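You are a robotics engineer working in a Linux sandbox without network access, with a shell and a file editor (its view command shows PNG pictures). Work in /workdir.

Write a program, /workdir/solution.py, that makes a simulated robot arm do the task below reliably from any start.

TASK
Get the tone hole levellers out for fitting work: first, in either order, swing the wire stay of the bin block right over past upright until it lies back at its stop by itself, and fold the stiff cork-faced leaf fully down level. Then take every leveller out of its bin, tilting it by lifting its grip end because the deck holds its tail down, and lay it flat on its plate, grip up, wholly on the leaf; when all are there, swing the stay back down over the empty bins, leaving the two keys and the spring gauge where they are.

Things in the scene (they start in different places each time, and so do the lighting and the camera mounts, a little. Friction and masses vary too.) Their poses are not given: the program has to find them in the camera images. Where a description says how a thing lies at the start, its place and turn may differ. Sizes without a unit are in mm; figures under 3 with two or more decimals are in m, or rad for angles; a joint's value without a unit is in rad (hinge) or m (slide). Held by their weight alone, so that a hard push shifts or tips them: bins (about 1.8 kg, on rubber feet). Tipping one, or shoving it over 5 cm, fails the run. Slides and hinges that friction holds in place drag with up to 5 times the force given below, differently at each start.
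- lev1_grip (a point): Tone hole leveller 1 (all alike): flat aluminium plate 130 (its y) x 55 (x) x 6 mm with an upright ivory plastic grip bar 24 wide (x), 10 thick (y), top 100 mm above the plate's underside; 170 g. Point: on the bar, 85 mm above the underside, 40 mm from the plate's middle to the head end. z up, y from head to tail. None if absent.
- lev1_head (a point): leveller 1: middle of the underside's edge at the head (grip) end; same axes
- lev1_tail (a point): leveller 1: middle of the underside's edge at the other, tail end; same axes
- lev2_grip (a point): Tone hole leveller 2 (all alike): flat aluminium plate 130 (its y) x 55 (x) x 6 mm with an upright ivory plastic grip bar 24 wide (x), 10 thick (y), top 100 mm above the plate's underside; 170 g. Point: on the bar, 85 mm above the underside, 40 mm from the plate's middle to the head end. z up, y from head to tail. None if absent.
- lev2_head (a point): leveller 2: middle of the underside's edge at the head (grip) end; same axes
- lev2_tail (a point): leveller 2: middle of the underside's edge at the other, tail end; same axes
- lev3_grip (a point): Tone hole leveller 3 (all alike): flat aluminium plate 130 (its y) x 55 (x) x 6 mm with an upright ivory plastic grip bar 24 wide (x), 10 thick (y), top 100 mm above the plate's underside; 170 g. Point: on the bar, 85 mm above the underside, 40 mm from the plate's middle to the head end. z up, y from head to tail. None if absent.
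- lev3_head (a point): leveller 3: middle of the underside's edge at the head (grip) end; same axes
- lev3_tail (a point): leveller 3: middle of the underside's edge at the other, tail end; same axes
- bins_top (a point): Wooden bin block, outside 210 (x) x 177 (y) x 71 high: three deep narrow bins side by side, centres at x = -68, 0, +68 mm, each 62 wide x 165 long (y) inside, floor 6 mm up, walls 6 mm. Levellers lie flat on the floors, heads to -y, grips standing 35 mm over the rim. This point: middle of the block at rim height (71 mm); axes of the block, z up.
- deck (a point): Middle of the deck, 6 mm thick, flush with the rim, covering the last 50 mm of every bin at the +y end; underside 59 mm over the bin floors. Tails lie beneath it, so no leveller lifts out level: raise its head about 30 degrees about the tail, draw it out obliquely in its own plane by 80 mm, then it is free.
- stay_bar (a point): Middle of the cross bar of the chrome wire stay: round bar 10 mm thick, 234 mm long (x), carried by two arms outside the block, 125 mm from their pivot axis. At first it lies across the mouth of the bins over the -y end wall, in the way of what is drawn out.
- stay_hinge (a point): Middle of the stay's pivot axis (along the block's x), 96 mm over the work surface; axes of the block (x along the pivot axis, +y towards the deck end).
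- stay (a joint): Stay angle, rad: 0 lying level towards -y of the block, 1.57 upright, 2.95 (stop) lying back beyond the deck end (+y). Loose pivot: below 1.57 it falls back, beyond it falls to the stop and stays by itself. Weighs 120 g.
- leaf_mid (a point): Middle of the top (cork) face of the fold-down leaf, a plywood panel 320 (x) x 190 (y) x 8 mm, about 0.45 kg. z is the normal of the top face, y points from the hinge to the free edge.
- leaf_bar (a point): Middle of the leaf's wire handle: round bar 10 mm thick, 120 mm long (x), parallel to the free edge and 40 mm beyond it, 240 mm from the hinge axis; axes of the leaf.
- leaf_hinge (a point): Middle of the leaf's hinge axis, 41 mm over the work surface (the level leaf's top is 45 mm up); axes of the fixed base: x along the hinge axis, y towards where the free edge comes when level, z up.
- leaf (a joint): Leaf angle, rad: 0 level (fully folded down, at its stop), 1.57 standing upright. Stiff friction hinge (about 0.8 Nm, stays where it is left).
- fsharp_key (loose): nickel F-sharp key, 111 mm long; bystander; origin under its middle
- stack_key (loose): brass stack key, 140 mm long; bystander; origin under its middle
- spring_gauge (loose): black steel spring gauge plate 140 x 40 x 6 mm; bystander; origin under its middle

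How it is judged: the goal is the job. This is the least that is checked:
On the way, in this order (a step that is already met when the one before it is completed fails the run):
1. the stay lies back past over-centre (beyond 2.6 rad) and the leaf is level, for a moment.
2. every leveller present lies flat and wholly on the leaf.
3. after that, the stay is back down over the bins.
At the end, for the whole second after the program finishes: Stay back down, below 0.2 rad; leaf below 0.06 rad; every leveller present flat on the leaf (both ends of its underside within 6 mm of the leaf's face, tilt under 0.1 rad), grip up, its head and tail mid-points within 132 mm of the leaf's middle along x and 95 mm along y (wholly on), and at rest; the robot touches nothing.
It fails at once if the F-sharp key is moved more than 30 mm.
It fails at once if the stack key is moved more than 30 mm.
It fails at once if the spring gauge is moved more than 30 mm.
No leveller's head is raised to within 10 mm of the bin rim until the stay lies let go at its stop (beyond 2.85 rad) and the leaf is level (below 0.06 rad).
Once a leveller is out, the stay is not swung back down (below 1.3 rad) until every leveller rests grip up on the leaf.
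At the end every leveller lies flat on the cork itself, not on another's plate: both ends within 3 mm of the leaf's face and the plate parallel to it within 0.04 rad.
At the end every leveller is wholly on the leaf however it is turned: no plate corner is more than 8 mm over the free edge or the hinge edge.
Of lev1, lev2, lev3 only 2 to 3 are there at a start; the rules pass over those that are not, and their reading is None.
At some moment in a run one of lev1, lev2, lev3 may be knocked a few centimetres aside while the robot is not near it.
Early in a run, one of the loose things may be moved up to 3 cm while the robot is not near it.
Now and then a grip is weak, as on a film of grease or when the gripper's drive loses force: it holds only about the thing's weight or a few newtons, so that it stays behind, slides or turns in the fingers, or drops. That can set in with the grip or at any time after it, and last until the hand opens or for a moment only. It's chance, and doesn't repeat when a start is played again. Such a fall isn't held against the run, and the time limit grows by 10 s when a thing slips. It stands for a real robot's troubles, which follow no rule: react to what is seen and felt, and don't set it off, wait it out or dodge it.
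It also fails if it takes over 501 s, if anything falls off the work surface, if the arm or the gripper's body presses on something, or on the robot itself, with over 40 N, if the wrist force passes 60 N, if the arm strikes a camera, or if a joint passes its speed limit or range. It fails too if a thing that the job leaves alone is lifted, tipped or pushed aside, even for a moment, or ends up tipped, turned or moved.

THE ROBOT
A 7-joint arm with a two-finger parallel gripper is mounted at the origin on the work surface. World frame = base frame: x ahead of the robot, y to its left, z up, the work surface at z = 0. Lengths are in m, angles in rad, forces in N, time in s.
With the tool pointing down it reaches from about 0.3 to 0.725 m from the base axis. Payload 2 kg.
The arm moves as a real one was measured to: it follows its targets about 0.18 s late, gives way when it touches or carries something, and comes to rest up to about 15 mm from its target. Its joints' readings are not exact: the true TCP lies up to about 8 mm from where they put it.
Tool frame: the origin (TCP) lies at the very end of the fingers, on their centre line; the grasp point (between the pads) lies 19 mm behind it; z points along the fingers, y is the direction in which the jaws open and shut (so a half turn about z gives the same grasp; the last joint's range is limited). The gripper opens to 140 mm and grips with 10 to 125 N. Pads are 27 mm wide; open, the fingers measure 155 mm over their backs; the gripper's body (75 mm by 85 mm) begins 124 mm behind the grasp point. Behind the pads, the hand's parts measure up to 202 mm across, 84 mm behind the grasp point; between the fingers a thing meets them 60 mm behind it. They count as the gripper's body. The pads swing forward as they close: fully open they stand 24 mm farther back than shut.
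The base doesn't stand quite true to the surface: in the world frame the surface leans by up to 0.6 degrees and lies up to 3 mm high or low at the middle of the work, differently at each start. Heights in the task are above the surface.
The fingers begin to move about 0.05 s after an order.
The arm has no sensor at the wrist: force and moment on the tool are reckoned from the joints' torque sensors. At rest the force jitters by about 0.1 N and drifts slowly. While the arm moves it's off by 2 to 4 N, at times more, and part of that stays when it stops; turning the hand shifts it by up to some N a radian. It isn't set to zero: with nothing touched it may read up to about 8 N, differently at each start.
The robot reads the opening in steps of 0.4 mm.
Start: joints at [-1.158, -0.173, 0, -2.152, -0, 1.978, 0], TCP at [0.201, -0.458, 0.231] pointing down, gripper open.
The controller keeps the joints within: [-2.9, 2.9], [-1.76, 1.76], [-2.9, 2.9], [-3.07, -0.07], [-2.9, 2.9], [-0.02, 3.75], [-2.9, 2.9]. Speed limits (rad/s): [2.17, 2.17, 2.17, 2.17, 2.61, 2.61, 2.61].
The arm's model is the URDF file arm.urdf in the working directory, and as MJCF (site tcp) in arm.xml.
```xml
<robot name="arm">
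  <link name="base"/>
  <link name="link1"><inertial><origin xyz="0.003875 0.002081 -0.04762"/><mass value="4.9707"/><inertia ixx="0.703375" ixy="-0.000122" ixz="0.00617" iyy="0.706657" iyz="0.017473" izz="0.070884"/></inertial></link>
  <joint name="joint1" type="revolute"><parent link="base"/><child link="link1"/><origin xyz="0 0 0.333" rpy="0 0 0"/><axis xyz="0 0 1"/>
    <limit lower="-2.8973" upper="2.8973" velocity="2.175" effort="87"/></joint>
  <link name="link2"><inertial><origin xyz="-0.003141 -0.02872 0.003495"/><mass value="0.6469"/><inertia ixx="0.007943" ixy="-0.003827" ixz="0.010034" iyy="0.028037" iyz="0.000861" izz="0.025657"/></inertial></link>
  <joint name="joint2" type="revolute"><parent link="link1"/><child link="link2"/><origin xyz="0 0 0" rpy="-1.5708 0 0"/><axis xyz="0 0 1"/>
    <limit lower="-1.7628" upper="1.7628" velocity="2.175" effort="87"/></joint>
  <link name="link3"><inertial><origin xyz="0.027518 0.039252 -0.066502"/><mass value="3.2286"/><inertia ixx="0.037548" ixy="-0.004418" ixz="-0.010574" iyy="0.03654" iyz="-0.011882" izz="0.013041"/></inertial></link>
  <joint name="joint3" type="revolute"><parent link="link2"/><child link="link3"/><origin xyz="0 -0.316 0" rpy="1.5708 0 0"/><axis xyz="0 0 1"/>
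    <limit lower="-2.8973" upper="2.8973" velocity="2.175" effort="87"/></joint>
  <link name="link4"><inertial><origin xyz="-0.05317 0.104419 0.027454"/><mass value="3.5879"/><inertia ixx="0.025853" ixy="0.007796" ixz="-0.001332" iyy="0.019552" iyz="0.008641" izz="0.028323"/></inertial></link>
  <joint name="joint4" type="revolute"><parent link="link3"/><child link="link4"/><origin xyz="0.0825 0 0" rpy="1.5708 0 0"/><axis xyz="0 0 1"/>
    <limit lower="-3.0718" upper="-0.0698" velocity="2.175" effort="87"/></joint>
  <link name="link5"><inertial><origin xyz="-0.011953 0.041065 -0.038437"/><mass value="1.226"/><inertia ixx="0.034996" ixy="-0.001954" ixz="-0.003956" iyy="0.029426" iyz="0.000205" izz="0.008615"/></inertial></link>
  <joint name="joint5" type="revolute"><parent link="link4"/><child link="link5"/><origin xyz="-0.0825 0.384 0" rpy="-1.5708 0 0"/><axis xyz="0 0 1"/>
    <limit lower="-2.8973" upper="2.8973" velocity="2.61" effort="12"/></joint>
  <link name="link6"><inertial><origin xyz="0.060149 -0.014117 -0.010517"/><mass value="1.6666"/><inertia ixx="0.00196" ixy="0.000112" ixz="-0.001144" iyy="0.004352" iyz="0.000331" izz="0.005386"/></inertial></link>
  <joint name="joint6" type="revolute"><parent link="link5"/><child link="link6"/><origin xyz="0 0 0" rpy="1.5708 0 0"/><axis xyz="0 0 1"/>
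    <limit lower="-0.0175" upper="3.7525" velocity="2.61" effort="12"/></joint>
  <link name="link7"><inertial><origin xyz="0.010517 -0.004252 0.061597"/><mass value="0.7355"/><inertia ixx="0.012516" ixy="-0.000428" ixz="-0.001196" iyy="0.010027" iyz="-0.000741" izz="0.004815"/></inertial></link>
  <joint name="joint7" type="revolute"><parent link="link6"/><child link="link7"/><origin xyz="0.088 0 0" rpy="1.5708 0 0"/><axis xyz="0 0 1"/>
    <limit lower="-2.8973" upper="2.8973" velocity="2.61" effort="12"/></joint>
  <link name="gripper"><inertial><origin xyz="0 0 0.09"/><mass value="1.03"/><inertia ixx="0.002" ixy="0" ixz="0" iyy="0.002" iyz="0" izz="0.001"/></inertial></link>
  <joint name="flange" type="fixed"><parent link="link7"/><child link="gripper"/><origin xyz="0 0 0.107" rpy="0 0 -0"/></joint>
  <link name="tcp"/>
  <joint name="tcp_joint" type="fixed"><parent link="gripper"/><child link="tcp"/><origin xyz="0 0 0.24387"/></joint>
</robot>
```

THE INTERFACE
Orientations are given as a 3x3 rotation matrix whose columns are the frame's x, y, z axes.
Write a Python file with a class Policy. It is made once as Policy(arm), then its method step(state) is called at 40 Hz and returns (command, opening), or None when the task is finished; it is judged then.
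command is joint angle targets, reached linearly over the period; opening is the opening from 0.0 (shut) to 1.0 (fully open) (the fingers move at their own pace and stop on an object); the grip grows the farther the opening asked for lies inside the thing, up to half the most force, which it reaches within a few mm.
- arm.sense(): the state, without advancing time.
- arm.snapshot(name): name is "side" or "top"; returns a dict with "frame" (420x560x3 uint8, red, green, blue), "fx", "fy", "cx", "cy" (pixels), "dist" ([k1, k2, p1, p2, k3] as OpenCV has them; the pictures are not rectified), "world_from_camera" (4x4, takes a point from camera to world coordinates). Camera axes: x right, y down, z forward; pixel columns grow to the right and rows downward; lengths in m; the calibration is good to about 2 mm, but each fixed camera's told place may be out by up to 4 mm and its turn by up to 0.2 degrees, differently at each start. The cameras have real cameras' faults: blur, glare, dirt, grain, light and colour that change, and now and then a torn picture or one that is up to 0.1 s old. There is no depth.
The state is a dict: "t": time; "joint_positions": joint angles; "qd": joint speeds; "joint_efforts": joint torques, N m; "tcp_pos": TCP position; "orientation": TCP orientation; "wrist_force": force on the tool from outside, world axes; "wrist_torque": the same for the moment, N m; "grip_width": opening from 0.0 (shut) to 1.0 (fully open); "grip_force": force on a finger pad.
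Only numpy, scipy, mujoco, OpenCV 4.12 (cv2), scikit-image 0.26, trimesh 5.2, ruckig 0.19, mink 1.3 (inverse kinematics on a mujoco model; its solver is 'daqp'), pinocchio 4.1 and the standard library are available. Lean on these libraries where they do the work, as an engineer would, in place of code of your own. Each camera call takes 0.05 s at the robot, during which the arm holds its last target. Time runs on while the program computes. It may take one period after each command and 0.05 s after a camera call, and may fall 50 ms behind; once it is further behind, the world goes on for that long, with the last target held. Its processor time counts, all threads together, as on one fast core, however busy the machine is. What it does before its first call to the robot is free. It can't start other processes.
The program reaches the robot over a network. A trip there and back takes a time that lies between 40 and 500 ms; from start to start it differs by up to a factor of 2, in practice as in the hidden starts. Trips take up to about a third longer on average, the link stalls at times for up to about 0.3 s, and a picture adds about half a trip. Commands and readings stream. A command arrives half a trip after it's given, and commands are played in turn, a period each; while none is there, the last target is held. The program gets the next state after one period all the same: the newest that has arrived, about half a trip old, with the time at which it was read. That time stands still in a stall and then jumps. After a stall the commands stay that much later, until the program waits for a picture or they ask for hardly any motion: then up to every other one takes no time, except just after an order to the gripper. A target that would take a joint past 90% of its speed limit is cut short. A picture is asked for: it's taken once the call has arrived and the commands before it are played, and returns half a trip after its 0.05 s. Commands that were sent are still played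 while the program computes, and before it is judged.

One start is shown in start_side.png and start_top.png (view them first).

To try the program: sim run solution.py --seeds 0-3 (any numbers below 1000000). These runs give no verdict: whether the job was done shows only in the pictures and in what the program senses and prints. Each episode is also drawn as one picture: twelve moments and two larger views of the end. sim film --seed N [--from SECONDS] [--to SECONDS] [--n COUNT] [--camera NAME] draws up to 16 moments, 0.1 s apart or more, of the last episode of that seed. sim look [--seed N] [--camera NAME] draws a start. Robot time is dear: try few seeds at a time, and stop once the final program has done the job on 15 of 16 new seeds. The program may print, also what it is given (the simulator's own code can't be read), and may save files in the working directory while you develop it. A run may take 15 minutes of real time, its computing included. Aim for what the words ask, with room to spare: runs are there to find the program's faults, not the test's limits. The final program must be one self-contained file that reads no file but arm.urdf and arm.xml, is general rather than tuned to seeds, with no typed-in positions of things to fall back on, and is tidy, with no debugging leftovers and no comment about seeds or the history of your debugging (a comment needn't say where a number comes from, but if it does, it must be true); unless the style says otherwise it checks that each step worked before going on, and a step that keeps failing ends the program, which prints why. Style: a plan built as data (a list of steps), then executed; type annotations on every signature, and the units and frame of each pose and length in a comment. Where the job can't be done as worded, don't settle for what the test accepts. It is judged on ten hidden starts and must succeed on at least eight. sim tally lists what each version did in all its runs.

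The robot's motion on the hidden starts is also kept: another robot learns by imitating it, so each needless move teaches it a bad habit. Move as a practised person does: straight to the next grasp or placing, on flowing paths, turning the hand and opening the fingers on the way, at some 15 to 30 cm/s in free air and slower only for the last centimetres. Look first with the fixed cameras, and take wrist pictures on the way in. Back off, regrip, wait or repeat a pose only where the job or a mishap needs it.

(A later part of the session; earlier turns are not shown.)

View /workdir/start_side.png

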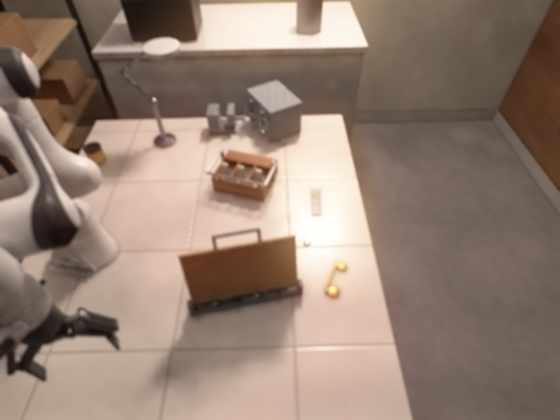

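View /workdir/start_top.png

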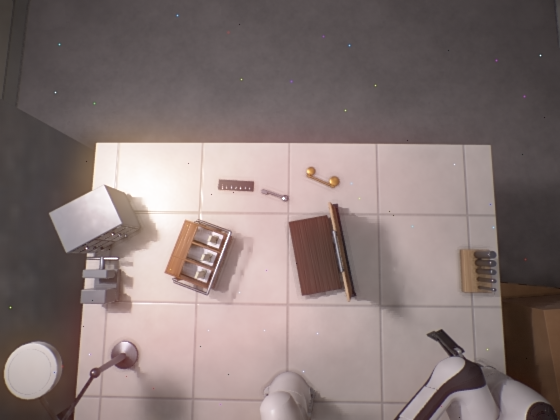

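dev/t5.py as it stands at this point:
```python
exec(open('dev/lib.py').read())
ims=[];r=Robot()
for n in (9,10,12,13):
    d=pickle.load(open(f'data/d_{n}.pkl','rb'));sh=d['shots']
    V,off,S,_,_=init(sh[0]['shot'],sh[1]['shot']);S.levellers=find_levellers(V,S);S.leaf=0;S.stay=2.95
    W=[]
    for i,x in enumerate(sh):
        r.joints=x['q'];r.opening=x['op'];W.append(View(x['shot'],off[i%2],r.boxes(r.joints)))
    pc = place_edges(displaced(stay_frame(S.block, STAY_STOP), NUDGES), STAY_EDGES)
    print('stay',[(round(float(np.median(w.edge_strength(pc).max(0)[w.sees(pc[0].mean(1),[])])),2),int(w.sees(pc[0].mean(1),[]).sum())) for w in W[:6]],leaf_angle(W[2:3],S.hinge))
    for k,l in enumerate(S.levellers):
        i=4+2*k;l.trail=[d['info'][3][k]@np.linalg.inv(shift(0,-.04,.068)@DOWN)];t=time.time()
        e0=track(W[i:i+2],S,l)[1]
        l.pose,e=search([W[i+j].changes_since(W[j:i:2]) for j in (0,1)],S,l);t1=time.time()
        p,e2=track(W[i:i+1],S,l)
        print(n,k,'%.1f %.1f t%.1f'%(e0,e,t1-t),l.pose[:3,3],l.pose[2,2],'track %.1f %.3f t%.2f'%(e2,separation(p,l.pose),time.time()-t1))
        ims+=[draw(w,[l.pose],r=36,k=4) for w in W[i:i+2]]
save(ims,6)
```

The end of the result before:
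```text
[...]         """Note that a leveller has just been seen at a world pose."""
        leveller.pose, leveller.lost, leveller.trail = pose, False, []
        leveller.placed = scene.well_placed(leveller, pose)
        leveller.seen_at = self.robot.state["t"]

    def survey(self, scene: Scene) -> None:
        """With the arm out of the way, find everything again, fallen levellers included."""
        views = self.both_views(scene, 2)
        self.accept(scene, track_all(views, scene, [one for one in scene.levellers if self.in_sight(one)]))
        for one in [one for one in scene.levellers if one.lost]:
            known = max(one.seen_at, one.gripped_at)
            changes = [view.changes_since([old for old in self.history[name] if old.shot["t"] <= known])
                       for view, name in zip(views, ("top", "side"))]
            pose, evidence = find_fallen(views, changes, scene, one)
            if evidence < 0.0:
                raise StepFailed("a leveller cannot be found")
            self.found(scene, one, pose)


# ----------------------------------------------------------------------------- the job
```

```bash
cd /workdir; cat > dev/t10.py <<'E'
exec(open('dev/ov.py').read());import glob
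r=Robot();R={0.:[],2.95:[]};LA=[];LB=[];BS=[]
for f in sorted(glob.glob('data/[bij]_*')):
    sh=load(f[5:-4])['shots'];off=None
    for i,s in enumerate(sh):
        if i<2: continue
        S=Scene(**s['scene']);r.opening=s['op'];v=View(s['shot'],np.zeros(3),r.boxes(s['q']))
        if s['name']=='side':
            v.eye+=camera_error(v,S);LB.append(leaf_angle([top,v],S.hinge));continue
        if off is None: off=camera_error(v,S)
        v.eye+=off;top=v;o=[]
        for a in (2.95,0.):
            pc=place_edges(displaced(stay_frame(S.block,a),NUDGES),STAY_EDGES);m=v.sees(pc[0].mean(1),[]);o.append(np.median(v.edge_strength(pc).max(0)[m]) if m.mean()>.7 else np.nan)
        R[S.stay].append(o)
        if v.sees(transform(S.hinge,LEAF_EDGES[:,0]),[]).mean()>.8: LA.append(leaf_angle([v],S.hinge))
        if v.sees(transform(S.block,BLOCK_EDGES[:,0]),[]).mean()>.8: BS.append(fit_block(v,S.block,.003)[1])
for k in R: print(k,np.nanpercentile(R[k],[0,10,50,90,100],axis=0).T.round(2))
for x in (LA,LB,BS): print(np.percentile(x,[0,10,50,90,100]).round(2))
E
export OMP_NUM_THREADS=1; sed -i 's/,S,l)\[1\]/,S,l,[])[1]/; s/track(W\[i:i+1\],S,l)/track(W[i:i+1],S,l,[])/' dev/t5.py; (python3 dev/t5.py | grep -v stay > dev/o5) & python3 dev/t10.py; wait; cat dev/o5; sed -n 499p solution.py
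```

```text
0.0 [[0.01 0.02 0.05 0.07 0.11]
 [0.61 0.61 0.63 0.65 0.65]]
2.95 [[0.44 0.48 0.55 0.6  0.62]
 [0.32 0.39 0.44 0.47 0.53]]
[0.   0.   0.   0.13 0.22]
[0.   0.   0.   0.02 0.06]
[42.69 48.5  53.84 57.74 62.63]
9 0 -13.4 9.4 t3.0 [ 0.551 -0.159  0.046] 0.9999408969400962 track 5.7 0.002 t0.07
9 1 -10.0 12.0 t3.0 [ 0.629 -0.149  0.046] 0.9998891974464381 track 5.0 0.003 t0.07
9 2 -7.2 5.8 t3.1 [ 0.706 -0.026 -0.   ] 0.9999999953454388 track 1.7 0.005 t0.07
10 0 -10.5 9.7 t2.6 [ 0.417 -0.03  -0.   ] 0.99999999932379 track 3.2 0.001 t0.07
10 1 -9.0 15.8 t3.0 [ 0.548 -0.116  0.046] 0.9999659584558311 track 6.4 0.006 t0.07
10 2 -6.7 13.4 t3.7 [ 0.628 -0.119  0.046] 0.999798703834898 track 5.4 0.001 t0.08
12 0 -15.1 2.0 t3.6 [ 0.439  0.135 -0.   ] 0.9999999954533632 track 3.4 0.001 t0.07
12 1 -16.8 4.4 t3.5 [ 0.536  0.019 -0.   ] 0.9999999990990697 track 1.5 0.001 t0.07
12 2 -15.8 5.6 t3.9 [ 0.599  0.134 -0.   ] 0.9999999998949749 track 2.8 0.002 t0.08
13 0 -10.4 10.1 t3.3 [ 0.514 -0.078  0.045] 0.9999999991023842 track 4.7 0.005 t0.07
13 1 -12.0 12.1 t3.3 [0.572 0.022 0.057] 0.9513555384542479 track 9.0 0.001 t0.07
13 2 -12.3 4.2 t3.3 [0.701 0.029 0.027] 0.5687838759646029 track 6.1 0.001 t0.07
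                      *(points[view.sees(transform(near, points), solids)] for points in (PLATE_SAMPLES, GRIP_SAMPLES))))
```

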